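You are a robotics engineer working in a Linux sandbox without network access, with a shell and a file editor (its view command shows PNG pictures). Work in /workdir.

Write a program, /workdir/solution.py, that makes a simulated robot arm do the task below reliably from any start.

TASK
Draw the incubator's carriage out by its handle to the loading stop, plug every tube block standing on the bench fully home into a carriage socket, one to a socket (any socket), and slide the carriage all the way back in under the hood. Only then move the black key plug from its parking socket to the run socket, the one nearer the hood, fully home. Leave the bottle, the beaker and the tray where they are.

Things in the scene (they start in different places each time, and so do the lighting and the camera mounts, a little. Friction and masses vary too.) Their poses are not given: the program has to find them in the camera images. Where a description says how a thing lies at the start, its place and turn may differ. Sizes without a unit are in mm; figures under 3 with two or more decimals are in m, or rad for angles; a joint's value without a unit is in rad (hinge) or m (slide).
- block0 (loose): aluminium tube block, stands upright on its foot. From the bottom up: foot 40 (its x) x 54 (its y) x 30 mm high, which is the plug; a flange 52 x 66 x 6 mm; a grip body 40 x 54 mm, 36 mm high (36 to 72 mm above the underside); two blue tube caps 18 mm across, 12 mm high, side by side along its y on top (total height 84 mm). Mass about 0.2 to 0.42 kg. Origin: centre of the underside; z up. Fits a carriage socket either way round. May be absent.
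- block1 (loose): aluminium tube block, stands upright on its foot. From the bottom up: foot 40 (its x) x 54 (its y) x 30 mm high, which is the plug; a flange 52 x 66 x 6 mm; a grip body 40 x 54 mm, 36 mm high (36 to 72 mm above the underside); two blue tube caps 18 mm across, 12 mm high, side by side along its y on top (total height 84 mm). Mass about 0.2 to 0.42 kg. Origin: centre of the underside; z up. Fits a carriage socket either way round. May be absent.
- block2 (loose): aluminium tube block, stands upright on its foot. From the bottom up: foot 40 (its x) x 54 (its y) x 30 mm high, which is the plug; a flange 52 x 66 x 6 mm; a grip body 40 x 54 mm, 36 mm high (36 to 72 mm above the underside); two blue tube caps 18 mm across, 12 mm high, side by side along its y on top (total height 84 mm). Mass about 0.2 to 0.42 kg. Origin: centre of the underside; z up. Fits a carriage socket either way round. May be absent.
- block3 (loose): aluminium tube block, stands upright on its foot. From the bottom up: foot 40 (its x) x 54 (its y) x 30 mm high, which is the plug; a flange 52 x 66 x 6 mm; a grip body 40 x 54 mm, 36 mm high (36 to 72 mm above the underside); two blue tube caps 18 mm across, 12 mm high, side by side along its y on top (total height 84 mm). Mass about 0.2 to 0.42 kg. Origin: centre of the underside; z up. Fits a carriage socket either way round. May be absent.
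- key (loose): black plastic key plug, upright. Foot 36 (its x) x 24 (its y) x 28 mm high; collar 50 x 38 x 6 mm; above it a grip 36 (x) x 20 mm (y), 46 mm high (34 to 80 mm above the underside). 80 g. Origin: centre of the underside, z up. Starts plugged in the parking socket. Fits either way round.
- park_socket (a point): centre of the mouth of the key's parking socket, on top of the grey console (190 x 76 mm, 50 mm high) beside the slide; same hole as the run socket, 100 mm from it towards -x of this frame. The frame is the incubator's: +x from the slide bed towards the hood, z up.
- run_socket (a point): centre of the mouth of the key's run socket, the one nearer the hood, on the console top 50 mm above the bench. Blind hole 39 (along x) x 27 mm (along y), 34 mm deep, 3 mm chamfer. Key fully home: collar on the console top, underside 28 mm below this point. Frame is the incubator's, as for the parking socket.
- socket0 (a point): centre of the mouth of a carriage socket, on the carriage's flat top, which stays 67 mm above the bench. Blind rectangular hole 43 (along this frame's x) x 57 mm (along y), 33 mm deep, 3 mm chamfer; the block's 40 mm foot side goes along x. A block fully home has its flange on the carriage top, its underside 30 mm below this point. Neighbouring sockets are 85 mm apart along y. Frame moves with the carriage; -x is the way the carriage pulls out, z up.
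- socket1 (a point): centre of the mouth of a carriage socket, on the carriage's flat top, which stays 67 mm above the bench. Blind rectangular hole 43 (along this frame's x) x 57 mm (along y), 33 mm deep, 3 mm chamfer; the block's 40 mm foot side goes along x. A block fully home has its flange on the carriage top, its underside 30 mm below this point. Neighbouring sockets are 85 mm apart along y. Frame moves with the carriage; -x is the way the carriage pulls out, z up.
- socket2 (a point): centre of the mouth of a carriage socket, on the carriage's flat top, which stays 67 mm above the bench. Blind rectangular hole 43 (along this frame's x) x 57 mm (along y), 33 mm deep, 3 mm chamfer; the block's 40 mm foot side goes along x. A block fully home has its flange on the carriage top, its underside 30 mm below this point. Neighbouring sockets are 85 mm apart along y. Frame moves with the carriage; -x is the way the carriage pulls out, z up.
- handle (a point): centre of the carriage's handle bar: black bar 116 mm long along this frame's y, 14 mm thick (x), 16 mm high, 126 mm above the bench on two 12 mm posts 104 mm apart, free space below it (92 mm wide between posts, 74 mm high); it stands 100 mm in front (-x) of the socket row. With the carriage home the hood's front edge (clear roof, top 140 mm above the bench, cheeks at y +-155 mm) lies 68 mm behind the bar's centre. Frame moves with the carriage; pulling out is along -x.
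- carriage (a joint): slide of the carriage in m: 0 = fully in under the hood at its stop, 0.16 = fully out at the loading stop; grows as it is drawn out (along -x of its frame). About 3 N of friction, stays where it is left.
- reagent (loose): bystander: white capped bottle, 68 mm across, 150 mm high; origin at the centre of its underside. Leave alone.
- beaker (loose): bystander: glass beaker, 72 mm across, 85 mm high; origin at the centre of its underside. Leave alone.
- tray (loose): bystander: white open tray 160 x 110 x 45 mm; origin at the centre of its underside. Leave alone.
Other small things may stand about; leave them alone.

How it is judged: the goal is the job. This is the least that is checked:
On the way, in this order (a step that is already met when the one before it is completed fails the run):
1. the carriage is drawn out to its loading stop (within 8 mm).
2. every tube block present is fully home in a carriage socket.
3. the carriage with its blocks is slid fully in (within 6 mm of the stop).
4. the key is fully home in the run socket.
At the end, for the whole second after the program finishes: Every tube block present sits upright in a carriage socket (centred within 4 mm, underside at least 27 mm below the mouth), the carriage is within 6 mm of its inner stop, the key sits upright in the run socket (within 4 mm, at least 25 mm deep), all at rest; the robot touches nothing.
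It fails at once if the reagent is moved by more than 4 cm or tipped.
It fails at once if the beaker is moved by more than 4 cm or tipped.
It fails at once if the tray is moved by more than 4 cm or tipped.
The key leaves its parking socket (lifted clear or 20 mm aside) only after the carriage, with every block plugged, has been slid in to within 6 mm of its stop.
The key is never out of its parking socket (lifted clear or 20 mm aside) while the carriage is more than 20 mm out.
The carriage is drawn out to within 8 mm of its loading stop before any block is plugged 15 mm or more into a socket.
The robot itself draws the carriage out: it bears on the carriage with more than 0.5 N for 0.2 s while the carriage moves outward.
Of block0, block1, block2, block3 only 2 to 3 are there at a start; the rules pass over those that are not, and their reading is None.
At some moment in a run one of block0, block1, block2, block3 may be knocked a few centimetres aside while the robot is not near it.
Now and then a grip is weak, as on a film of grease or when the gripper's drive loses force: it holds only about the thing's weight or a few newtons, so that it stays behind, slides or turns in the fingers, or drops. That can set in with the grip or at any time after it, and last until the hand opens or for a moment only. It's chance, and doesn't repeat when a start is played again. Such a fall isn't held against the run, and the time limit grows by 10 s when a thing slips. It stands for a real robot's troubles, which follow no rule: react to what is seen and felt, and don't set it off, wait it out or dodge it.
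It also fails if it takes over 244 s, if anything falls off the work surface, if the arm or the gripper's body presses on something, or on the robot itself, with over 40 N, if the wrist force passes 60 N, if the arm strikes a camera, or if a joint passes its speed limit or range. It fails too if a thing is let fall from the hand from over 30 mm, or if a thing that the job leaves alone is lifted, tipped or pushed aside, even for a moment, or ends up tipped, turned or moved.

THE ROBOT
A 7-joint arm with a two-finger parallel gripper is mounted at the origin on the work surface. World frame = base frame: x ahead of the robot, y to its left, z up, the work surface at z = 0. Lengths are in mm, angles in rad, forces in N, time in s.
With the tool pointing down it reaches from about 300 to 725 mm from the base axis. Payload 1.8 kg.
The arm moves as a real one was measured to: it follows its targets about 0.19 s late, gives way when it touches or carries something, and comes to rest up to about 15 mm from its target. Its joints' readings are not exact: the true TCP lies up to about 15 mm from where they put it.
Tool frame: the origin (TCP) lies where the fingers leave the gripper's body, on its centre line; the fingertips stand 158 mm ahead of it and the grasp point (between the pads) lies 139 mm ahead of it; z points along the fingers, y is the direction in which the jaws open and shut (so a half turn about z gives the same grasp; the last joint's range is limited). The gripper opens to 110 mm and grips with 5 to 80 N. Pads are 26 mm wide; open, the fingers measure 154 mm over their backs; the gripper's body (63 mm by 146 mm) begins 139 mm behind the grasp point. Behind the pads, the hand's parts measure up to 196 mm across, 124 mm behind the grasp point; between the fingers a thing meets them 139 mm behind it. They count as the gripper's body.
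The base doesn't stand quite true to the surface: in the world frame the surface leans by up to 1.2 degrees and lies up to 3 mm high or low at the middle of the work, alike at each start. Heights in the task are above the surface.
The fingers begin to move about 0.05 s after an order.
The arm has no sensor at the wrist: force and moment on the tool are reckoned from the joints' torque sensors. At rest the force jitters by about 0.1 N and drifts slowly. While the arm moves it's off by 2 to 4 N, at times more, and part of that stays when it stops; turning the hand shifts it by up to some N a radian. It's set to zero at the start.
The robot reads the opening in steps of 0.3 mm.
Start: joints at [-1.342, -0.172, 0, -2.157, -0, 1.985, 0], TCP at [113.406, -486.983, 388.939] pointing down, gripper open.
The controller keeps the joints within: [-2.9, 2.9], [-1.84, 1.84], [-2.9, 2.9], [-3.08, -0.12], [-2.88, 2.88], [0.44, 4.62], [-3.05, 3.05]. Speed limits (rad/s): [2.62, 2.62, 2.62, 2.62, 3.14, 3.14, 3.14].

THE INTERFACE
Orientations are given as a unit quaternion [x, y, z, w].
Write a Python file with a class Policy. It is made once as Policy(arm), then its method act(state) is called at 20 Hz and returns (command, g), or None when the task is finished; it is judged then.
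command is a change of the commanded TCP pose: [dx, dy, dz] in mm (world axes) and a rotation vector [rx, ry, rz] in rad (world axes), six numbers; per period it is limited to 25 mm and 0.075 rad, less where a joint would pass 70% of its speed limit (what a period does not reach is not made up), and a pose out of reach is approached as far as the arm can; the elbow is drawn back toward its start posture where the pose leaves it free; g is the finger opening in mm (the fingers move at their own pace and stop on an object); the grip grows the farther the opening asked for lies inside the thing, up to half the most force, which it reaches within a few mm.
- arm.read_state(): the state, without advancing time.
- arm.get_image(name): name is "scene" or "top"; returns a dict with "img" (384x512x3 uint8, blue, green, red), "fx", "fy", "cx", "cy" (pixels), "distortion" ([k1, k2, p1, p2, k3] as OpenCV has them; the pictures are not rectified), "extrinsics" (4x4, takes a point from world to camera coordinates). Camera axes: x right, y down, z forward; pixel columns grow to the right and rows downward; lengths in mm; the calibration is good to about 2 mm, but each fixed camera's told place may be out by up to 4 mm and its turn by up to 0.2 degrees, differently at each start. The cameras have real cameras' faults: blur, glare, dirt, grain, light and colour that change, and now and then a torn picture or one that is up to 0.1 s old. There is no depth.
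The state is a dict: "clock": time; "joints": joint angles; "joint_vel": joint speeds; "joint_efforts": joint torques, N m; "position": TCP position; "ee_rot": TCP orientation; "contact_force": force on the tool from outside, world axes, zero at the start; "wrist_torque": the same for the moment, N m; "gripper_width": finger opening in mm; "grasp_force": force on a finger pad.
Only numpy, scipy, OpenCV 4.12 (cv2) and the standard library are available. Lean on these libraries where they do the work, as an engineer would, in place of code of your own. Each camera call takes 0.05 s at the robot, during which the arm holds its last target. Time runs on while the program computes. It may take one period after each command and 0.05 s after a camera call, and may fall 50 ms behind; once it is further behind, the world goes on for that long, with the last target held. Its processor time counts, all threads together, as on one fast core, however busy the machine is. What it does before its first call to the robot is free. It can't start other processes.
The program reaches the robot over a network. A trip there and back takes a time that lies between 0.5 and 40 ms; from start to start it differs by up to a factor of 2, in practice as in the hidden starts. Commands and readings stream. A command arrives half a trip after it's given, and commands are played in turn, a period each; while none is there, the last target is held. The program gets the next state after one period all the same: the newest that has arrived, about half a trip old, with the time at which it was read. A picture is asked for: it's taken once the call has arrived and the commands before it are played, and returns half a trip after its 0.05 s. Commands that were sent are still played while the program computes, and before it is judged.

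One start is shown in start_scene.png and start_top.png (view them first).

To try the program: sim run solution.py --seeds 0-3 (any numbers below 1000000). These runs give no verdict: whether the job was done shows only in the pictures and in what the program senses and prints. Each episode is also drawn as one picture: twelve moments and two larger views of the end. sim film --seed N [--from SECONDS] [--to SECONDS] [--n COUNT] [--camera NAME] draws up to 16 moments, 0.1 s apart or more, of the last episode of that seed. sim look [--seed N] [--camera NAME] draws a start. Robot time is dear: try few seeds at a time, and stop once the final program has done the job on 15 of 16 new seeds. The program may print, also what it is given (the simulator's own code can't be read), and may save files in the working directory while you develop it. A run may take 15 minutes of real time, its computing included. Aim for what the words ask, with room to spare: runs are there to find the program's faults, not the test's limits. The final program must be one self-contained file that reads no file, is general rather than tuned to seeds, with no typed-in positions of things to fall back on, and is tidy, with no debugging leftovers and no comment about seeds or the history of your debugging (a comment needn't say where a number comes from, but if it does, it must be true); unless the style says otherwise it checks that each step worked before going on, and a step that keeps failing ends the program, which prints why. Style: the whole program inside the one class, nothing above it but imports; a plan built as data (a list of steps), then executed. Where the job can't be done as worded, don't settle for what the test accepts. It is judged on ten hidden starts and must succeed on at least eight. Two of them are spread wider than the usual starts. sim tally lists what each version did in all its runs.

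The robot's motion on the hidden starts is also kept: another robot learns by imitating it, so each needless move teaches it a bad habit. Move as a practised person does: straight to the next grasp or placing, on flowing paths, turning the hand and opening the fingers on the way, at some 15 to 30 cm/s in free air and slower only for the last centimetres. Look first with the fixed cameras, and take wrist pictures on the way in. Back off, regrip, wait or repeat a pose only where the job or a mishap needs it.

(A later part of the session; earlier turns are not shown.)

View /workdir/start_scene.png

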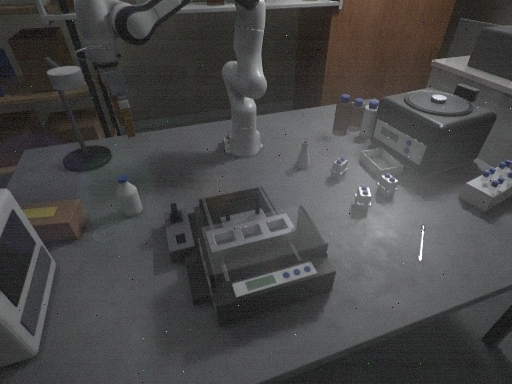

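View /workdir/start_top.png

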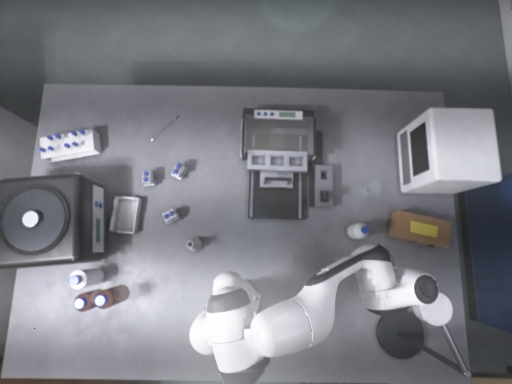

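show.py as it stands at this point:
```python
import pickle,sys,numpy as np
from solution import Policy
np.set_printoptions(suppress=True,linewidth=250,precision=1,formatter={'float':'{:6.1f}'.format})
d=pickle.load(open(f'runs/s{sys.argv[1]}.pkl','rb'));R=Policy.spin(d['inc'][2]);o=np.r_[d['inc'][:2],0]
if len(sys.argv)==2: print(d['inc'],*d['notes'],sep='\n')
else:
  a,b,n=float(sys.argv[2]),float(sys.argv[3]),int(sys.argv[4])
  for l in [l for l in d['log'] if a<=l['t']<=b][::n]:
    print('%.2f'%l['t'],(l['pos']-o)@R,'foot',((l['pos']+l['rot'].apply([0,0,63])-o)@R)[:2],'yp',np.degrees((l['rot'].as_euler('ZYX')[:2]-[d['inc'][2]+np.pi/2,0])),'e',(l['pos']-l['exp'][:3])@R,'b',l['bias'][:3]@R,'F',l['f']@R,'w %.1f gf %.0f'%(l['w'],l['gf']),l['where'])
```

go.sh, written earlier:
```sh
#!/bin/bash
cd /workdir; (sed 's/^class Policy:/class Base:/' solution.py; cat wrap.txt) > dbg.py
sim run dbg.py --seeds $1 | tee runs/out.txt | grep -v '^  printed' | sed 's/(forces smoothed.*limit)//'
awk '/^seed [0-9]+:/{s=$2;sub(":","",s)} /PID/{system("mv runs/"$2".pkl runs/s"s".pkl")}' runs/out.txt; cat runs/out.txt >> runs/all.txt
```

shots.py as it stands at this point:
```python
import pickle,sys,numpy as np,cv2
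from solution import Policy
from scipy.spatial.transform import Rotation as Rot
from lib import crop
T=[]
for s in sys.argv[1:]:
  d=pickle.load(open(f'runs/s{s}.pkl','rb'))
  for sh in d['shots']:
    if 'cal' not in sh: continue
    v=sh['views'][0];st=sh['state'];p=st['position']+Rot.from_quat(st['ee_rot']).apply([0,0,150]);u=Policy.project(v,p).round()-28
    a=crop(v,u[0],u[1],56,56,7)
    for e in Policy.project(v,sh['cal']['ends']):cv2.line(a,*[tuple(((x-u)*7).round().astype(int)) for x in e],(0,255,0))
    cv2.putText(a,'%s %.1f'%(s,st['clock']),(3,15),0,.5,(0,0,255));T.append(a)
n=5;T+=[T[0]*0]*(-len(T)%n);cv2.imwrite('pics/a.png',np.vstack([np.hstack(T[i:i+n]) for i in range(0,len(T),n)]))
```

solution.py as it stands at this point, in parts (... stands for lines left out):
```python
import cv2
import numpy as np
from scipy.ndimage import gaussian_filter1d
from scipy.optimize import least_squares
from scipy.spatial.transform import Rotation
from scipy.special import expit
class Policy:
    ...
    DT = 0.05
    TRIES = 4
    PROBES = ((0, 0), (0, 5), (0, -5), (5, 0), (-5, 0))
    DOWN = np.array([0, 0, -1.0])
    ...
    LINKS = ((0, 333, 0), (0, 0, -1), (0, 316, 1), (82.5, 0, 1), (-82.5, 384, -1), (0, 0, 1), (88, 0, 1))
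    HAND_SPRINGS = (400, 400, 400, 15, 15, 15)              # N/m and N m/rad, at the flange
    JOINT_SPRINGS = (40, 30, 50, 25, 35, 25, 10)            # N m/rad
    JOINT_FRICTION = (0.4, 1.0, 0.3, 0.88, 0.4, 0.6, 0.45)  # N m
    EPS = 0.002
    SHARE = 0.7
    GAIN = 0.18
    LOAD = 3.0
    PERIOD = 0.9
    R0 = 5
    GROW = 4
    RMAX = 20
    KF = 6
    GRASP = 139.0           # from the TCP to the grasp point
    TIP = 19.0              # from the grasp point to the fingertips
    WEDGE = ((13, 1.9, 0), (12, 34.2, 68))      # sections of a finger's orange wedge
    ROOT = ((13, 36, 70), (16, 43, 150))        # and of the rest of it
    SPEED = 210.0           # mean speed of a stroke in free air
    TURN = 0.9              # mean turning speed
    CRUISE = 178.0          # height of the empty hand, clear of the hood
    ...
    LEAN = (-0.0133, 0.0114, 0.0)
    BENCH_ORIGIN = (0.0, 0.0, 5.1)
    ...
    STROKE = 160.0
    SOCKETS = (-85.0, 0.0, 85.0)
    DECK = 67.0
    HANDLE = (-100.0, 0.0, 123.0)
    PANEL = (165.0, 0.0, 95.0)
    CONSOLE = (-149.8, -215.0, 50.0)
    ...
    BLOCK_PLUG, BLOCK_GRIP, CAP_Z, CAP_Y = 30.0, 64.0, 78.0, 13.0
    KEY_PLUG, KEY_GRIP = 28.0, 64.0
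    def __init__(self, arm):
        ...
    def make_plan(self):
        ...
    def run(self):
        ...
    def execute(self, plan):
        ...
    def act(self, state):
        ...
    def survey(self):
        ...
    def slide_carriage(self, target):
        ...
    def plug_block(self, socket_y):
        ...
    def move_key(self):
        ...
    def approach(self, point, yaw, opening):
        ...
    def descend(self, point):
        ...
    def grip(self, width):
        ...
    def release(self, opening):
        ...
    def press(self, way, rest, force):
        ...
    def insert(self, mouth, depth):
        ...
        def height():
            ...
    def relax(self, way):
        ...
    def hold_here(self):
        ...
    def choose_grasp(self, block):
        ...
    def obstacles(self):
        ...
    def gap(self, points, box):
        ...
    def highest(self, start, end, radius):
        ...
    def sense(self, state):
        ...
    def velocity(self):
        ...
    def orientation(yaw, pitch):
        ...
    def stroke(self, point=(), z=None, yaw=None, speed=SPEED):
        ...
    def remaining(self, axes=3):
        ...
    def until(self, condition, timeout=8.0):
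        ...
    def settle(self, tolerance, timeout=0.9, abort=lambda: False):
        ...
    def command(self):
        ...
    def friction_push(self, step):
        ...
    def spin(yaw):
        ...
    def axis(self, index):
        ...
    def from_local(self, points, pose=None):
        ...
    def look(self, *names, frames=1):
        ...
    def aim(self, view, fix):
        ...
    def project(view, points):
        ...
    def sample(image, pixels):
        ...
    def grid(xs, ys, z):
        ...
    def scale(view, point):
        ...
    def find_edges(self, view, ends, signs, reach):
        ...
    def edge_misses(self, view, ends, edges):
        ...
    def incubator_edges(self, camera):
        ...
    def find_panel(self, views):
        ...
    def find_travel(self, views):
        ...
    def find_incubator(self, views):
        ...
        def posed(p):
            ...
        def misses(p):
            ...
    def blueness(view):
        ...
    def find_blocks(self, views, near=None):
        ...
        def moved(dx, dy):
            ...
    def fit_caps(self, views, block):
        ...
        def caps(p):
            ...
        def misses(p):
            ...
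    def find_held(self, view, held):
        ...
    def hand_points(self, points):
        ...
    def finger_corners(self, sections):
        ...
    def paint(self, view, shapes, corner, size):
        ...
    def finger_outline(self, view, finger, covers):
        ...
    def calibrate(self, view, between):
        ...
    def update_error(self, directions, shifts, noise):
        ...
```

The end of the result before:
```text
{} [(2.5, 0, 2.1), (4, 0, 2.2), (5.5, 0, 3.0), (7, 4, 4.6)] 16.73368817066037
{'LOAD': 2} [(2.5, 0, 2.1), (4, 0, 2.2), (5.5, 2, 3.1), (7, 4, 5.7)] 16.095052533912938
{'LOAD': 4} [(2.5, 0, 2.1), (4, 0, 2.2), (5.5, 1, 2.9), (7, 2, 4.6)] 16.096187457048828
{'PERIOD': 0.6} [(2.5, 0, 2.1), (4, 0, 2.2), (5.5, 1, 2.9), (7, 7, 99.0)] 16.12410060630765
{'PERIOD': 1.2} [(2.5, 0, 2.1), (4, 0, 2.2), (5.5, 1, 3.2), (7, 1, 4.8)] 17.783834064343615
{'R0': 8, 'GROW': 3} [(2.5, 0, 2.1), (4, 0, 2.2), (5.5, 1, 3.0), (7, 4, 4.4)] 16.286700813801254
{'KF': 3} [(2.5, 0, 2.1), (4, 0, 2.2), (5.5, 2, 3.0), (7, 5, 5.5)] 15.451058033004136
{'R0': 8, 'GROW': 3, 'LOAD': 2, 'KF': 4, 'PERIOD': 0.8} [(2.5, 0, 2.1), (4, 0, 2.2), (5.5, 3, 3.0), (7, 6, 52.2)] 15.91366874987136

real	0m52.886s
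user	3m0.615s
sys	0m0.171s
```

```bash
cd /workdir; sed -i 's/LOAD = 3.0/LOAD = 3.5/; s/PERIOD = 0.9/PERIOD = 1.0/; s/RMAX = 20/RMAX = 24/; s/TRIES = 4/TRIES = 1/' solution.py; ./go.sh 0-3; for s in 0 1 2 3; do python3 show.py $s | cut -c1-190; done
```

```text
seed 0: ran (55.43 s, 1.14 s of it while the program computed)
  peaks : {'wrist_N': 16.82, 'joint_speed': 0.39}
    done
    PID 22919 dq [ 3.6  5.1  4.2 -5.9  3.6 -1.3  0. ] [-0.9  1.2 -0.5]
seed 1: ran (49.06 s, 0.62 s of it while the program computed)
  peaks : {'wrist_N': 14.94, 'joint_speed': 0.53}
    done
    PID 22918 dq [ 6.7  4.   6.6 -4.   3.1 -5.6  0. ] [-3.1  2.   0.1]
seed 2: ran (43.0 s, 0.67 s of it while the program computed)
  peaks : {'wrist_N': 16.77, 'joint_speed': 0.41}
    done
    PID 22916 dq [ 5.7  0.9  5.1 -5.5  2.8 -3.5  0. ] [-1.2  3.1  1.1]
seed 3: ran (43.58 s, 1.38 s of it while the program computed)
  peaks : {'wrist_N': 18.18, 'joint_speed': 0.3}
    done
    PID 22917 dq [ 6.2  4.8  4.4 -8.   6.  -3.1 -0. ] [-0.8  0.1 -0.4]
seed 0 drawn, picture: /workdir/pics/film_29_0.png
seed 1 drawn, picture: /workdir/pics/film_29_1.png
seed 2 drawn, picture: /workdir/pics/film_29_2.png
seed 3 drawn, picture: /workdir/pics/film_29_3.png
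4 run
[ 702.8 -208.2   -0.1]
5.83 cal score 0.83 good 1.00 [6.7 4.5] [ 8.1 -0.4] sd [1.1 1. ] off [1.9 7.6 0.4] local [-128.9    5.7  124.7] v [0.  0.  0.1] w 11.7 cpu 0.027
7.53 touch [-5.2]
7.88 cal score 0.87 good 1.00 [-1.1 -0.1] [-1.  5.] sd [0.9 1.1] off [-3.1  6.7 -7.1] local [-259.2    6.   116.4] v [0.  4.4 2. ] w 57.7 cpu 0.022
11.48 cal score 0.83 good 1.00 [-1.1  0.2] [-0.7  1.5] sd [0.9 1.1] off [-7.5  5.  -7.3] local [-182.2  378.7   61.5] v [ 2.2 -5.6 -1.6] w 38.1 cpu 0.023
14.49 held [-1.  -0.  61.6] [ 0.3  0.  57.5] {'score': 0.71, 'best': array([-3.5,  0. , 57.6]), 'side': 1.5, 'swing': 0.03, 'edge': 5.6} 160.0
15.34 entry [ 0.7 -0.2  2.8] 19
16.44 search 1.05 [ 1.9 -2.6 -5.7]
17.24 pressed short 2.7 at [  3.7  -0.2 -27.3] [-155.6  -85.    97.2]
17.74 cal score 0.83 good 0.67 [-0.9 -1.2] [-2.2 -1.1] sd [0.9 3.1] off [-2.   7.  -7.5] local [-153.3  -83.    97.5] v [ 7.4 15.1  0. ] w 59.8 cpu 0.019
22.84 cal score 0.95 good 0.91 [-0.3 -1.2] [ 0.2 -1.8] sd [0.8 1.1] off [-7.1  3.2 -7.4] local [-213.7  478.5   64.7] v [-1.9 -0.4 -0. ] w 37.8 cpu 0.031
26.44 held [ 1.8 -0.  64.7] [ 1.3  0.  59.7] {'score': 0.87, 'best': array([ 0.3,  0. , 59.7]), 'side': 1.0, 'swing': 0.0, 'edge': 4.3} 158.0
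28.39 search 1.1 [ 3.4 -2.4 -5.1]
29.09 pressed short 3.8 at [  5.3  -1.6 -26.2] [-153.5   -2.4  100.5]
29.60 cal score 0.89 good 0.86 [ 0.1 -1. ] [ 0.  -1.2] sd [0.8 1.3] off [-2.9  6.5 -7.4] local [-152.1    0.1  100.7] v [ 3.5 10.7 -0.2] w 59.8 cpu 0.020
34.15 cal score 0.82 good 1.00 [-1.   1.5] [-0.9  8.1] sd [1.3 1.2] off [-7.4  0.3 -6.7] local [-391.3  474.5   63.5] v [-0.1 -1.2 -0.6] w 38.1 cpu 0.022
37.60 held [-2.6 -0.  63.5] [-1.6  0.  61. ] {'score': 0.9, 'best': array([-3.6,  0. , 61. ]), 'side': 2.0, 'swing': 0.0, 'edge': 5.9} 156.0
39.80 search 1.4000000000000001 [ 4.   1.6 -6.2]
40.55 pressed short 2.6 at [  6.8   0.4 -27.4] [-152.    87.8  100.5]
41.05 cal score 0.90 good 0.59 [-1.1 -2.1] [-0.9 -0.2] sd [0.9 1.2] off [-4.2  5.4 -7.4] local [-151.8   88.3  100.6] v [ 0.7  4.3 -0.2] w 59.8 cpu 0.023
43.61 cal score 0.88 good 1.00 [ 1.2 -1. ] [ 1.1 -4.3] sd [3.1 1.1] off [-4.5  5.6 -4.5] local [-258.1   -0.2  125.5] v [-0.   0.2  0.2] w 11.7 cpu 0.023
45.71 touch [0.4]
46.06 cal score 0.80 good 0.80 [ 0.1 -1. ] [2.4 2.2] sd [0.9 0.9] off [-3.1  8.1 -6.7] local [-95.3  -1.5 124.3] v [  7.  -10.9  -3.9] w 57.7 cpu 0.038
49.01 cal score 0.93 good 0.71 [1.7 1.6] [ 0.1 -1.9] sd [0.9 1.1] off [-0.9  8.4 -6.5] local [-198.  -215.3   86.8] v [-0.3  0.  -0.6] w 34.0 cpu 0.043
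51.56 entry [-0.9  0.1  3.5] 4
51.81 search 0.0 [-0.9  0.3 -5.8]
52.61 pressed short 0.1 at [ -0.2   0.5 -27.9] [ -98.2 -214.7   86.9]
[ 730.3   -1.1    0.1]
5.72 cal score 0.91 good 1.00 [3.2 1.8] [ 6.7 -4.3] sd [0.9 1. ] off [1.4 6.8 3.5] local [-126.     4.1  127.9] v [-0.3 -0.1  0. ] w 11.7 cpu 0.023
7.33 touch [-7.9]
7.68 cal score 0.95 good 0.88 [-1.1  1.2] [-0.8  0.5] sd [0.8 1. ] off [-6.5  8.4 -4. ] local [-258.6   10.1  119.4] v [ 0.2 10.   0.1] w 57.7 cpu 0.021
10.73 cal score 0.96 good 0.70 [-1.1  1.5] [ 0.5 -6.8] sd [0.9 1.4] off [-10.1   4.5  -3.5] local [-299.2  277.9   63.1] v [-0.1 -0.9 -1.3] w 38.1 cpu 0.022
13.93 held [-0.9 -0.  63.1] [-0.9  0.  63.1] {'score': 0.75, 'best': array([-0.9,  0. , 63.1]), 'side': 0.0, 'swing': 0.0, 'edge': 3.6} 158.0
14.68 entry [-0.4  0.8  3.6] 20
15.88 search 1.1 [ 1.7 -1.7 -6.4]
16.63 pressed short 0.7 at [  2.2  -0.3 -29.3] [-156.4  -84.2  100.8]
17.13 cal score 0.93 good 0.88 [-1. -1.] [-1.3  0.8] sd [0.8 1. ] off [-5.2 10.1 -4.1] local [-155.6  -81.7  101.1] v [ 2.7 16.  -0. ] w 59.8 cpu 0.021
20.99 cal score 0.95 good 0.67 [-0.7  1.4] [-3.3  3.6] sd [1.  2.4] off [-12.2   8.   -5.4] local [-63.2 292.4  62.6] v [-0.9 -1.3 -1.2] w 38.1 cpu 0.021
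23.89 held [-1.2  0.  62.6] [ 0.3  0.  66.6] {'score': 0.87, 'best': array([-1.7,  0. , 66.6]), 'side': 2.0, 'swing': 0.0, 'edge': 3.5} 156.0
24.54 entry [0.6 0.9 1.9] 20
24.74 search 0.0 [ 0.6  1.  -6.2]
25.49 pressed short -0.7 at [  1.1   1.4 -30.7] [-157.6    1.9  102.9]
25.99 cal score 0.95 good 0.81 [ 1.  -1.1] [1.  2.5] sd [0.8 1.1] off [-7.9  9.7 -4.9] local [-156.8    4.4  103. ] v [ 0.2  9.3 -0. ] w 59.8 cpu 0.022
29.85 cal score 0.95 good 0.73 [1.5 1. ] [1.4 2.5] sd [1.  1.6] off [-12.6   5.9  -4.8] local [-181.2  402.8   63.4] v [ 1.3 -5.6 -2.5] w 37.8 cpu 0.022
32.70 held [-2.5 -0.  63.5] [-3.3  0.  62.5] {'score': 0.78, 'best': array([-5. ,  0. , 62.5]), 'side': 0.5, 'swing': 0.015, 'edge': 3.8} 156.0
33.45 entry [0.  0.1 3. ] 20
33.70 search 0.0 [ 0.1 -0.2 -6.1]
34.45 pressed short -0.2 at [  1.4   0.1 -30.2] [-157.4   89.1   99.2]
34.95 cal score 0.96 good 0.81 [-1.2 -1. ] [ 0.4 -0.7] sd [0.8 1.1] off [-8.6  9.1 -4.7] local [-157.2   89.7   98.2] v [-1.1  1.4 -2.8] w 59.8 cpu 0.023
37.46 cal score 0.94 good 0.92 [0.  1.1] [1.  0.6] sd [0.9 1.2] off [-6.9  8.9 -4.7] local [-258.7    0.7  122.3] v [ 0.  -0.2 -0. ] w 10.9 cpu 0.025
39.56 touch [-0.2]
39.91 cal score 0.87 good 0.69 [-1.   0.1] [ 0.1 -1.5] sd [0.8 1. ] off [-7.4 11.6 -4.8] local [-95.5  -0.9 123.6] v [11.4 -8.  -1.5] w 57.7 cpu 0.037
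42.86 cal score 0.86 good 0.88 [-0.1  1. ] [0.1 0.2] sd [0.8 1. ] off [-4.  12.3 -4.8] local [-197.9 -215.2   86.8] v [-0.1  0.1 -0.3] w 33.7 cpu 0.039
45.41 entry [-0.9  0.   3. ] 5
45.61 search 0.0 [-1.   0.2 -5.2]
46.31 pressed short 0.4 at [ -0.2   0.6 -27.6] [ -98.1 -214.6   87.2]
[ 705.8  -79.2   -0.1]
5.42 cal score 0.85 good 0.73 [ 5.2 -0.1] [ 8.2 -2.4] sd [1.1 1.1] off [2.  7.9 1.8] local [-111.9    6.5  125.5] v [-0. -0. -0.] w 11.7 cpu 0.023
7.17 touch [-6.6]
7.53 cal score 0.93 good 0.94 [0. 0.] [-0.3 -1.1] sd [0.8 1.1] off [-4.6  7.8 -2.8] local [-258.5    5.6  120.2] v [ 0.6 -5.9  1.3] w 57.7 cpu 0.023
10.63 cal score 0.94 good 0.80 [-1.3 -0.9] [-0.7 -1.1] sd [0.9 1.1] off [-7.5  9.1 -3.3] local [-114.5  220.4   61.9] v [ 0.  -5.  -1.9] w 38.1 cpu 0.029
12.63 held [ 2.  -0.  61.9] [ 3.   0.  57.9] {'score': 0.9, 'best': array([ 0.5,  0. , 57.9]), 'side': 2.5, 'swing': 0.0, 'edge': 6.1} 158.0
13.48 entry [-1.   0.9  3.8] 15
13.93 search 0.0 [-0.2  0.2 -6. ]
14.73 pressed short 2.5 at [  2.3   0.2 -27.5] [-156.6   -2.2   97.5]
15.23 cal score 0.94 good 0.76 [-1.1 -1.1] [-0.6 -1.8] sd [0.9 1. ] off [-4.6  9.  -3.2] local [-155.7   -1.8   97.7] v [0.4 3.6 0. ] w 59.8 cpu 0.019
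19.54 cal score 0.90 good 0.82 [0. 0.] [1.2 2.7] sd [1.  2.3] off [-9.1  4.9 -3. ] local [-325.3  447.2   64. ] v [ 1.6 -4.4 -2.5] w 37.8 cpu 0.020
22.79 held [-3.8 -0.  64. ] [-2.6  0.  63. ] {'score': 0.87, 'best': array([-3.8,  0. , 63. ]), 'side': 0.0, 'swing': 0.015, 'edge': 6.1} 156.0
23.54 entry [-0.5  0.2  3.4] 20
24.89 search 1.25 [ 3.8  1.4 -6.6]
25.64 pressed short 1.4 at [  4.6   0.7 -28.6] [-154.4   89.3  101.4]
26.14 cal score 0.95 good 0.72 [-1.3 -2.1] [-0.6 -2.2] sd [0.8 1.3] off [-5.5  8.2 -3.1] local [-154.4   90.8  101.5] v [-0.4  8.6  0. ] w 59.8 cpu 0.022
28.64 cal score 0.87 good 0.91 [-0.   1.2] [ 1.  -0.1] sd [0.9 1.1] off [-4.6  7.8 -2.8] local [-257.9    0.3  122.8] v [-0.  -0.1  0.1] w 11.7 cpu 0.020
30.69 touch [-0.2]
31.04 cal score 0.86 good 0.53 [-1. -1.] [ 2.1 -3.3] sd [0.9 1.4] off [-4.3 10.9 -2.3] local [-96.5   0.8 124.4] v [ 7.7 -3.7 -3.3] w 57.7 cpu 0.025
34.00 cal score 0.82 good 1.00 [0.3 4.5] [0.3 0.9] sd [0.9 1. ] off [-1.7 11.  -2.1] local [-197.8 -214.6   86.9] v [ 0.2  0.1 -0.2] w 34.0 cpu 0.022
36.20 entry [0.8 0.4 3.6] 13
39.45 search 3.1 [ 2.  -3.2 -5.9]
40.25 pressed short 0.9 at [  0.6  -1.7 -27.1] [ -97.2 -216.3   87.7]
[ 721.4  -48.4    0.0]
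6.23 cal score 0.96 good 1.00 [ 2.1 -1.1] [ 4.8 -1.6] sd [0.9 1.1] off [1.2 4.7 1.3] local [-139.2    2.9  125. ] v [-0.   0.  -0.1] w 11.7 cpu 0.021
7.88 touch [-7.2]
8.24 cal score 0.97 good 0.89 [0. 0.] [0.4 4.4] sd [0.8 1. ] off [-5.4  6.5 -7.7] local [-258.8    6.6  115.4] v [-1.3  1.9  0.8] w 57.7 cpu 0.020
11.74 cal score 0.97 good 0.71 [-1.1  1.4] [-1.9 -0.8] sd [0.8 1.4] off [-9.1  2.6 -7.8] local [-272.8  232.8   62.8] v [-0.8 -0.9 -2.1] w 37.8 cpu 0.022
14.84 held [ 0.1  0.  62.8] [ 0.6  0.  58.8] {'score': 0.89, 'best': array([ 0.6,  0. , 58.8]), 'side': 0.0, 'swing': 0.0, 'edge': 5.5} 160.0
15.69 entry [-0.8  0.5  3.2] 20
15.94 search 0.0 [-0.4  0.4 -6.3]
16.84 pressed short -0.1 at [  0.7   0.4 -30.1] [-158.1   -0.1   95.7]
17.35 cal score 0.95 good 0.83 [-1.3 -4.3] [-1.7 -2.2] sd [0.9 1.1] off [-6.2  6.6 -8.5] local [-158.1    0.1   96. ] v [ 0.4  5.7 -0.2] w 59.8 cpu 0.021
21.35 cal score 0.96 good 0.91 [0. 0.] [-0.2 -2.1] sd [0.8 1.1] off [-9.3  3.9 -8.9] local [-110.6  314.8   64.6] v [-1.  -0.1  0. ] w 37.5 cpu 0.022
23.95 held [ 2.4 -0.  64.6] [ 2.9  0.  59.6] {'score': 0.88, 'best': array([ 2.9,  0. , 59.6]), 'side': 0.0, 'swing': 0.0, 'edge': 7.3} 158.0
24.80 entry [0.6 0.1 2.6] 20
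25.05 search 0.0 [ 0.3  0.1 -5.6]
25.85 pressed short 4.0 at [  2.   -0.3 -26. ] [-157.    82.5  100.6]
26.36 cal score 0.94 good 0.96 [-1.2 -1. ] [-0.3 -3.3] sd [0.8 1.1] off [-7.2  5.4 -8.5] local [-156.1   83.4  100.9] v [-0.3  4.7 -0.1] w 59.8 cpu 0.023
28.86 cal score 0.94 good 0.85 [-0.  -1.1] [ 1.  -3.2] sd [0.9 1.1] off [-6.9  6.2 -6.4] local [-259.     0.8  124.3] v [ 0.3 -0.4  0.2] w 10.9 cpu 0.021
30.96 touch [0.2]
31.31 cal score 0.97 good 0.70 [-1.   0.1] [2.3 0.2] sd [0.8 1. ] off [-6.   9.1 -7.6] local [-95.5  -1.3 124.3] v [  9.7 -12.1  -1.5] w 57.7 cpu 0.028
34.26 cal score 0.92 good 1.00 [-1.3  1.9] [-1.1 -1.8] sd [0.8 1. ] off [-3.   9.5 -7.2] local [-197.8 -215.9   87.1] v [-0.2  0.1 -0.6] w 33.5 cpu 0.019
40.16 search 3.1500000000000004 [ 1.4 -2.1 -6.2]
40.81 pressed short 7.1 at [  0.1  -1.5 -20.9] [ -97.7 -217.4   94.2]
```

```bash
cd /workdir; python3 - <<'E'
import re
s=open('shots.py').read()
s=s.replace("if 'cal' not in sh: continue","if 'cal' not in sh or (len(sys.argv)>2 and 12<sh['state']['position'][1] and sh['state']['position'][2]<215): continue").replace("n=5","n=8").replace("56,56,7","44,44,6").replace("*7)","*6)").replace("-28","-22")
open('shots.py','w').write(s)
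E
python3 shots.py 0 1 2 3; python3 show.py 3 34 43 3
```

View /workdir/pics/a.png

```text
34.01 [-197.9 -215.3   87.1] foot [-198.5 -215.5] yp [  -0.0    0.2] e [   1.9   -0.3    1.1] b [  -0.4    0.6    4.6] F [  -3.3   -1.8   -3.3] w 52.8 gf 0 move_key/grip/until
34.16 [-197.9 -215.1   87.0] foot [-198.5 -215.2] yp [  -0.0    0.1] e [   1.9   -0.1    1.0] b [  -0.4    0.6    4.6] F [  -4.1   -1.4   -0.5] w 33.5 gf 40 move_key/grip/until
34.36 [-197.9 -215.9   87.1] foot [-198.3 -215.9] yp [  -0.1    0.0] e [  -0.0    0.0  -48.0] b [  -2.2    0.7    3.6] F [  -3.8   -1.4   -0.4] w 33.5 gf 40 move_key/until
34.51 [-197.8 -215.4   88.5] foot [-198.3 -215.4] yp [  -0.1   -0.1] e [   0.0    0.4  -46.7] b [  -2.2    0.7    4.2] F [  -2.2   -1.8   -5.1] w 33.5 gf 40 move_key/until
34.66 [-197.4 -214.7   98.7] foot [-198.2 -214.4] yp [  -0.1   -0.3] e [   0.5    1.2  -36.4] b [  -2.3    0.4    4.8] F [  -2.2   -2.6   -6.1] w 33.5 gf 40 move_key/until
34.81 [-197.1 -215.3  118.2] foot [-197.8 -214.8] yp [  -0.2   -0.5] e [ -99.2    0.6  -16.9] b [  -2.5    0.3    5.4] F [  -1.2   -1.5   -3.5] w 33.5 gf 40 move_key/until
34.96 [-194.5 -215.2  134.7] foot [-194.7 -214.8] yp [  -0.1   -0.4] e [ -96.7    0.6   -0.4] b [  -3.2    0.1    5.7] F [  -2.2   -2.7   -2.9] w 33.5 gf 40 move_key/until
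35.11 [-189.3 -213.4  139.3] foot [-189.3 -212.9] yp [  -0.1   -0.4] e [ -91.5    2.5    4.2] b [  -3.3   -0.0    5.2] F [  -4.1   -3.0   -3.2] w 33.5 gf 40 move_key/until
35.26 [-173.9 -210.3  140.8] foot [-173.8 -209.8] yp [  -0.0   -0.5] e [ -76.0    5.5    5.6] b [  -3.1   -0.2    5.0] F [  -4.9   -2.1   -3.1] w 33.5 gf 40 move_key/until
35.41 [-148.1 -209.1  141.2] foot [-147.9 -208.5] yp [   0.0   -0.5] e [ -50.2    6.8    6.1] b [  -2.9   -0.3    4.8] F [  -3.9   -2.1   -1.3] w 34.8 gf 16 move_key/until
35.56 [-121.5 -209.0  139.8] foot [-121.2 -208.4] yp [   0.0   -0.6] e [ -23.6    6.8    6.4] b [  -2.7   -0.4    4.6] F [  -2.0   -2.4   -1.4] w 33.2 gf 40 move_key/insert
35.71 [-103.3 -210.3  135.8] foot [-102.9 -209.6] yp [   0.0   -0.6] e [  -5.5    5.6    7.6] b [  -2.0   -1.1    4.2] F [  -1.0   -2.7   -0.2] w 33.2 gf 40 move_key/insert
35.86 [-100.0 -211.0  128.7] foot [ -99.9 -210.3] yp [   0.0   -0.7] e [  -2.1    4.9    4.5] b [  -0.8   -2.8    4.7] F [  -0.5   -2.7   -1.0] w 33.2 gf 40 move_key/insert
36.01 [ -99.1 -211.5  124.1] foot [ -99.3 -210.7] yp [  -0.0   -0.7] e [  -1.3    4.3    1.4] b [  -0.1   -4.2    5.3] F [  -1.6   -2.0   -1.4] w 33.2 gf 40 move_key/insert
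36.16 [ -95.8 -214.2  123.2] foot [ -95.8 -213.4] yp [  -0.1   -0.6] e [   2.0    1.7    2.1] b [  -0.7   -4.8    5.3] F [  -2.5   -1.7   -1.9] w 33.2 gf 40 move_key/insert
36.31 [ -95.4 -216.1  122.7] foot [ -95.4 -215.4] yp [  -0.2   -0.6] e [   2.4   -0.3    3.0] b [  -1.6   -4.7    4.9] F [  -2.7   -0.9   -0.7] w 33.2 gf 40 move_key/insert
36.46 [ -95.6 -216.6  122.7] foot [ -95.6 -215.9] yp [  -0.3   -0.6] e [   2.2   -0.7    4.5] b [  -2.3   -4.4    4.1] F [  -2.6   -0.7   -0.2] w 33.2 gf 40 move_key/insert
36.61 [ -95.7 -216.6  122.6] foot [ -95.6 -215.9] yp [  -0.2   -0.6] e [   2.2   -0.7    6.0] b [  -3.0   -4.2    2.9] F [  -2.4   -0.6   -0.0] w 33.2 gf 40 move_key/insert
36.76 [ -95.7 -216.4  122.5] foot [ -95.7 -215.7] yp [  -0.2   -0.6] e [   2.1   -0.6    7.4] b [  -3.7   -4.1    1.3] F [  -2.3   -0.8    1.4] w 33.2 gf 40 move_key/insert
36.91 [ -95.7 -216.5  122.4] foot [ -95.7 -215.8] yp [  -0.1   -0.7] e [   2.1   -0.6   11.3] b [  -4.4   -3.9   -0.7] F [  -3.0   -0.5    3.9] w 33.2 gf 40 move_key/insert
37.06 [ -95.8 -216.7  122.1] foot [ -95.7 -215.9] yp [  -0.1   -0.7] e [   0.8   -1.1   12.1] b [  -4.6   -3.8   -1.4] F [  -4.0    0.2    8.6] w 33.2 gf 40 move_key/insert
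37.21 [ -95.8 -216.6  122.1] foot [ -95.7 -215.9] yp [  -0.1   -0.7] e [   0.4   -5.5    9.3] b [  -4.6   -3.8   -1.4] F [  -4.6    0.1    9.6] w 33.2 gf 40 move_key/insert
37.36 [ -95.7 -215.9  122.2] foot [ -95.6 -215.1] yp [  -0.0   -0.7] e [   5.7   -5.3    8.3] b [  -4.6   -3.8   -1.4] F [  -3.2   -2.1    6.6] w 33.2 gf 40 move_key/insert
37.51 [ -96.1 -215.7  122.1] foot [ -95.8 -215.0] yp [   0.0   -0.6] e [   8.7    0.0    8.6] b [  -4.6   -3.8   -1.4] F [  -2.1   -2.1    6.0] w 33.2 gf 40 move_key/insert
37.66 [ -96.9 -216.6  122.0] foot [ -96.3 -216.1] yp [  -0.0   -0.5] e [   5.5    5.3    9.6] b [  -4.6   -3.8   -1.4] F [  -0.5   -0.2    5.4] w 33.2 gf 40 move_key/insert
37.81 [ -97.7 -218.4  122.0] foot [ -97.0 -217.8] yp [   0.1   -0.5] e [  -2.2    5.3   11.0] b [  -4.6   -3.8   -1.4] F [  -0.8    0.4    4.9] w 33.2 gf 40 move_key/insert
37.96 [ -97.5 -219.7  122.0] foot [ -96.9 -219.1] yp [   0.0   -0.6] e [  -7.9   -0.9   12.0] b [  -4.6   -3.8   -1.4] F [  -3.2    1.5    5.9] w 33.2 gf 40 move_key/insert
38.11 [ -96.4 -218.4  122.1] foot [ -96.2 -217.6] yp [   0.1   -0.8] e [  -6.4   -7.9   11.6] b [  -4.6   -3.8   -1.4] F [  -5.6   -1.0    7.7] w 33.2 gf 40 move_key/insert
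38.26 [ -95.7 -217.2  122.2] foot [ -95.6 -216.5] yp [   0.1   -0.7] e [   1.8  -11.4   11.1] b [  -4.6   -3.8   -1.4] F [  -5.8   -3.9    7.9] w 33.2 gf 40 move_key/insert
38.41 [ -95.8 -216.4  122.2] foot [ -95.7 -216.2] yp [   0.2   -0.3] e [  10.4   -7.0   10.3] b [  -4.6   -3.8   -1.4] F [  -3.9   -4.6    7.2] w 33.2 gf 40 move_key/insert
38.56 [ -97.0 -216.8  122.0] foot [ -96.4 -216.7] yp [   0.2   -0.0] e [  11.6    2.3   10.6] b [  -4.6   -3.8   -1.4] F [  -1.1   -4.0    5.6] w 33.2 gf 40 move_key/insert
38.71 [ -98.0 -218.7  121.8] foot [ -97.2 -218.7] yp [   0.0    0.1] e [   3.7    8.3   11.3] b [  -4.6   -3.8   -1.4] F [   1.3    0.1    5.9] w 33.2 gf 40 move_key/insert
38.86 [ -98.0 -220.0  122.0] foot [ -97.1 -219.9] yp [   0.0   -0.1] e [  -7.2    6.0   12.5] b [  -4.6   -3.8   -1.4] F [  -0.7    1.8    5.7] w 33.2 gf 40 move_key/insert
39.01 [ -96.8 -220.0  122.1] foot [ -96.4 -219.6] yp [  -0.0   -0.4] e [ -11.9   -3.8   12.6] b [  -4.6   -3.8   -1.4] F [  -4.1    1.2    7.5] w 33.2 gf 40 move_key/insert
39.16 [ -94.9 -218.2  122.3] foot [ -94.9 -217.6] yp [   0.1   -0.6] e [  -5.3  -13.2   11.0] b [  -4.6   -3.8   -1.4] F [  -4.5   -2.0    8.4] w 33.2 gf 40 move_key/insert
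39.31 [ -93.2 -215.5  122.3] foot [ -93.2 -215.1] yp [   0.0   -0.4] e [   8.7  -13.2   10.1] b [  -4.6   -3.8   -1.4] F [  -4.2   -4.8    8.8] w 33.2 gf 40 move_key/insert
39.46 [ -93.3 -214.0  122.2] foot [ -93.0 -214.0] yp [   0.1   -0.0] e [  18.5   -3.0    9.3] b [  -4.6   -3.8   -1.4] F [  -1.5   -4.8    6.4] w 33.2 gf 40 move_key/insert
39.61 [ -96.0 -215.3  121.9] foot [ -95.0 -215.5] yp [  -0.0    0.2] e [  14.5    9.3    9.4] b [  -4.6   -3.8   -1.4] F [   0.6   -0.7    6.6] w 33.2 gf 40 move_key/insert
39.76 [ -99.0 -219.9  121.8] foot [ -98.0 -220.1] yp [  -0.0    0.1] e [  -0.8   11.9    9.2] b [  -4.6   -3.8   -1.4] F [   1.0    2.5    6.9] w 33.2 gf 40 move_key/insert
39.91 [ -99.0 -221.4  121.9] foot [ -98.0 -220.9] yp [  -0.2   -0.5] e [ -14.3    4.6   10.1] b [  -4.6   -3.8   -1.4] F [  -2.0    3.2    6.0] w 33.2 gf 40 move_key/insert
40.06 [ -97.1 -219.9  116.2] foot [ -97.2 -218.8] yp [  -0.0   -1.0] e [ -15.7   -8.9    8.2] b [  -4.6   -3.8   -1.4] F [  -4.7   -0.5    1.7] w 33.2 gf 40 move_key/insert
40.21 [ -96.3 -216.2  105.7] foot [ -97.3 -214.9] yp [  -0.0   -1.2] e [   0.2    1.8    4.4] b [  -4.6   -3.8   -1.4] F [  -4.7   -3.9   -1.1] w 33.2 gf 40 move_key/insert/press
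40.36 [ -96.2 -213.9  101.1] foot [ -97.6 -213.3] yp [   0.4   -0.6] e [   0.3    4.1    8.1] b [  -4.6   -3.8   -1.4] F [  -4.8   -4.4    0.4] w 33.2 gf 40 move_key/insert/press
40.51 [ -97.1 -216.0   95.3] foot [ -98.1 -215.5] yp [   0.2   -0.5] e [  -0.6    2.0   10.5] b [  -4.6   -3.8   -1.4] F [  -1.7   -2.8   -0.6] w 33.2 gf 40 move_key/insert/press
40.66 [ -97.5 -217.6   94.4] foot [ -98.3 -217.2] yp [   0.1   -0.4] e [   0.8   -0.5   16.9] b [  -4.6   -3.8   -1.4] F [  -4.7    1.4    9.7] w 33.2 gf 40 move_key/insert/press
40.81 [ -97.7 -217.4   94.2] foot [ -98.4 -217.0] yp [   0.1   -0.3] e [   0.0    0.0    0.0] b [  -4.6   -3.8    0.0] F [  -5.5    1.4   13.1] w 33.2 gf 40 move_key/insert/relax/until
40.96 [ -97.9 -217.3   94.6] foot [ -98.3 -217.1] yp [   0.1   -0.3] e [  -0.2    0.1    0.4] b [  -4.6   -3.8    0.0] F [  -1.6   -0.9    2.1] w 33.2 gf 40 move_key/insert/relax/until
41.11 [ -97.8 -217.4   94.7] foot [ -98.3 -217.2] yp [   0.1   -0.3] e [  -0.1   -0.0    0.5] b [  -4.6   -3.8    0.0] F [  -2.4   -1.9   -0.7] w 42.4 gf 0 move_key/release/until
41.26 [ -98.5 -218.9   94.6] foot [ -98.9 -218.6] yp [  -0.1   -0.3] e [   0.0    0.0  -63.4] b [  -3.9   -2.3   -0.3] F [  -2.0   -2.2   -1.0] w 61.2 gf 0 move_key/settle/until
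41.41 [ -98.9 -219.8   94.6] foot [ -99.3 -219.5] yp [  -0.1   -0.3] e [  -0.4   -1.0  -63.4] b [  -3.7   -2.0    0.1] F [  -1.6   -1.7   -1.8] w 62.0 gf 0 move_key/settle/until
41.56 [ -98.4 -220.2   97.1] foot [ -98.8 -219.9] yp [  -0.2   -0.2] e [   0.1   -1.3  -60.9] b [  -3.7   -1.7    0.9] F [  -1.9   -2.0   -3.5] w 62.0 gf 0 move_key/settle/until
41.71 [ -97.7 -220.8  112.2] foot [ -98.1 -220.5] yp [  -0.2   -0.3] e [   0.8   -2.0  -45.8] b [  -3.8   -1.4    1.5] F [  -3.0   -2.4   -3.8] w 62.0 gf 0 move_key/settle/until
41.86 [ -96.9 -221.7  137.6] foot [ -97.2 -221.5] yp [  -0.2   -0.2] e [   1.6   -2.8  -20.4] b [  -4.0   -0.9    2.0] F [  -2.2   -3.2   -1.1] w 62.0 gf 0 move_key/settle/until
42.01 [ -97.2 -221.7  157.0] foot [ -97.2 -221.6] yp [  -0.2   -0.1] e [   1.3   -2.8   -1.0] b [  -4.5    0.0    2.2] F [  -2.4   -3.1   -0.7] w 62.0 gf 0 move_key/settle/until
```

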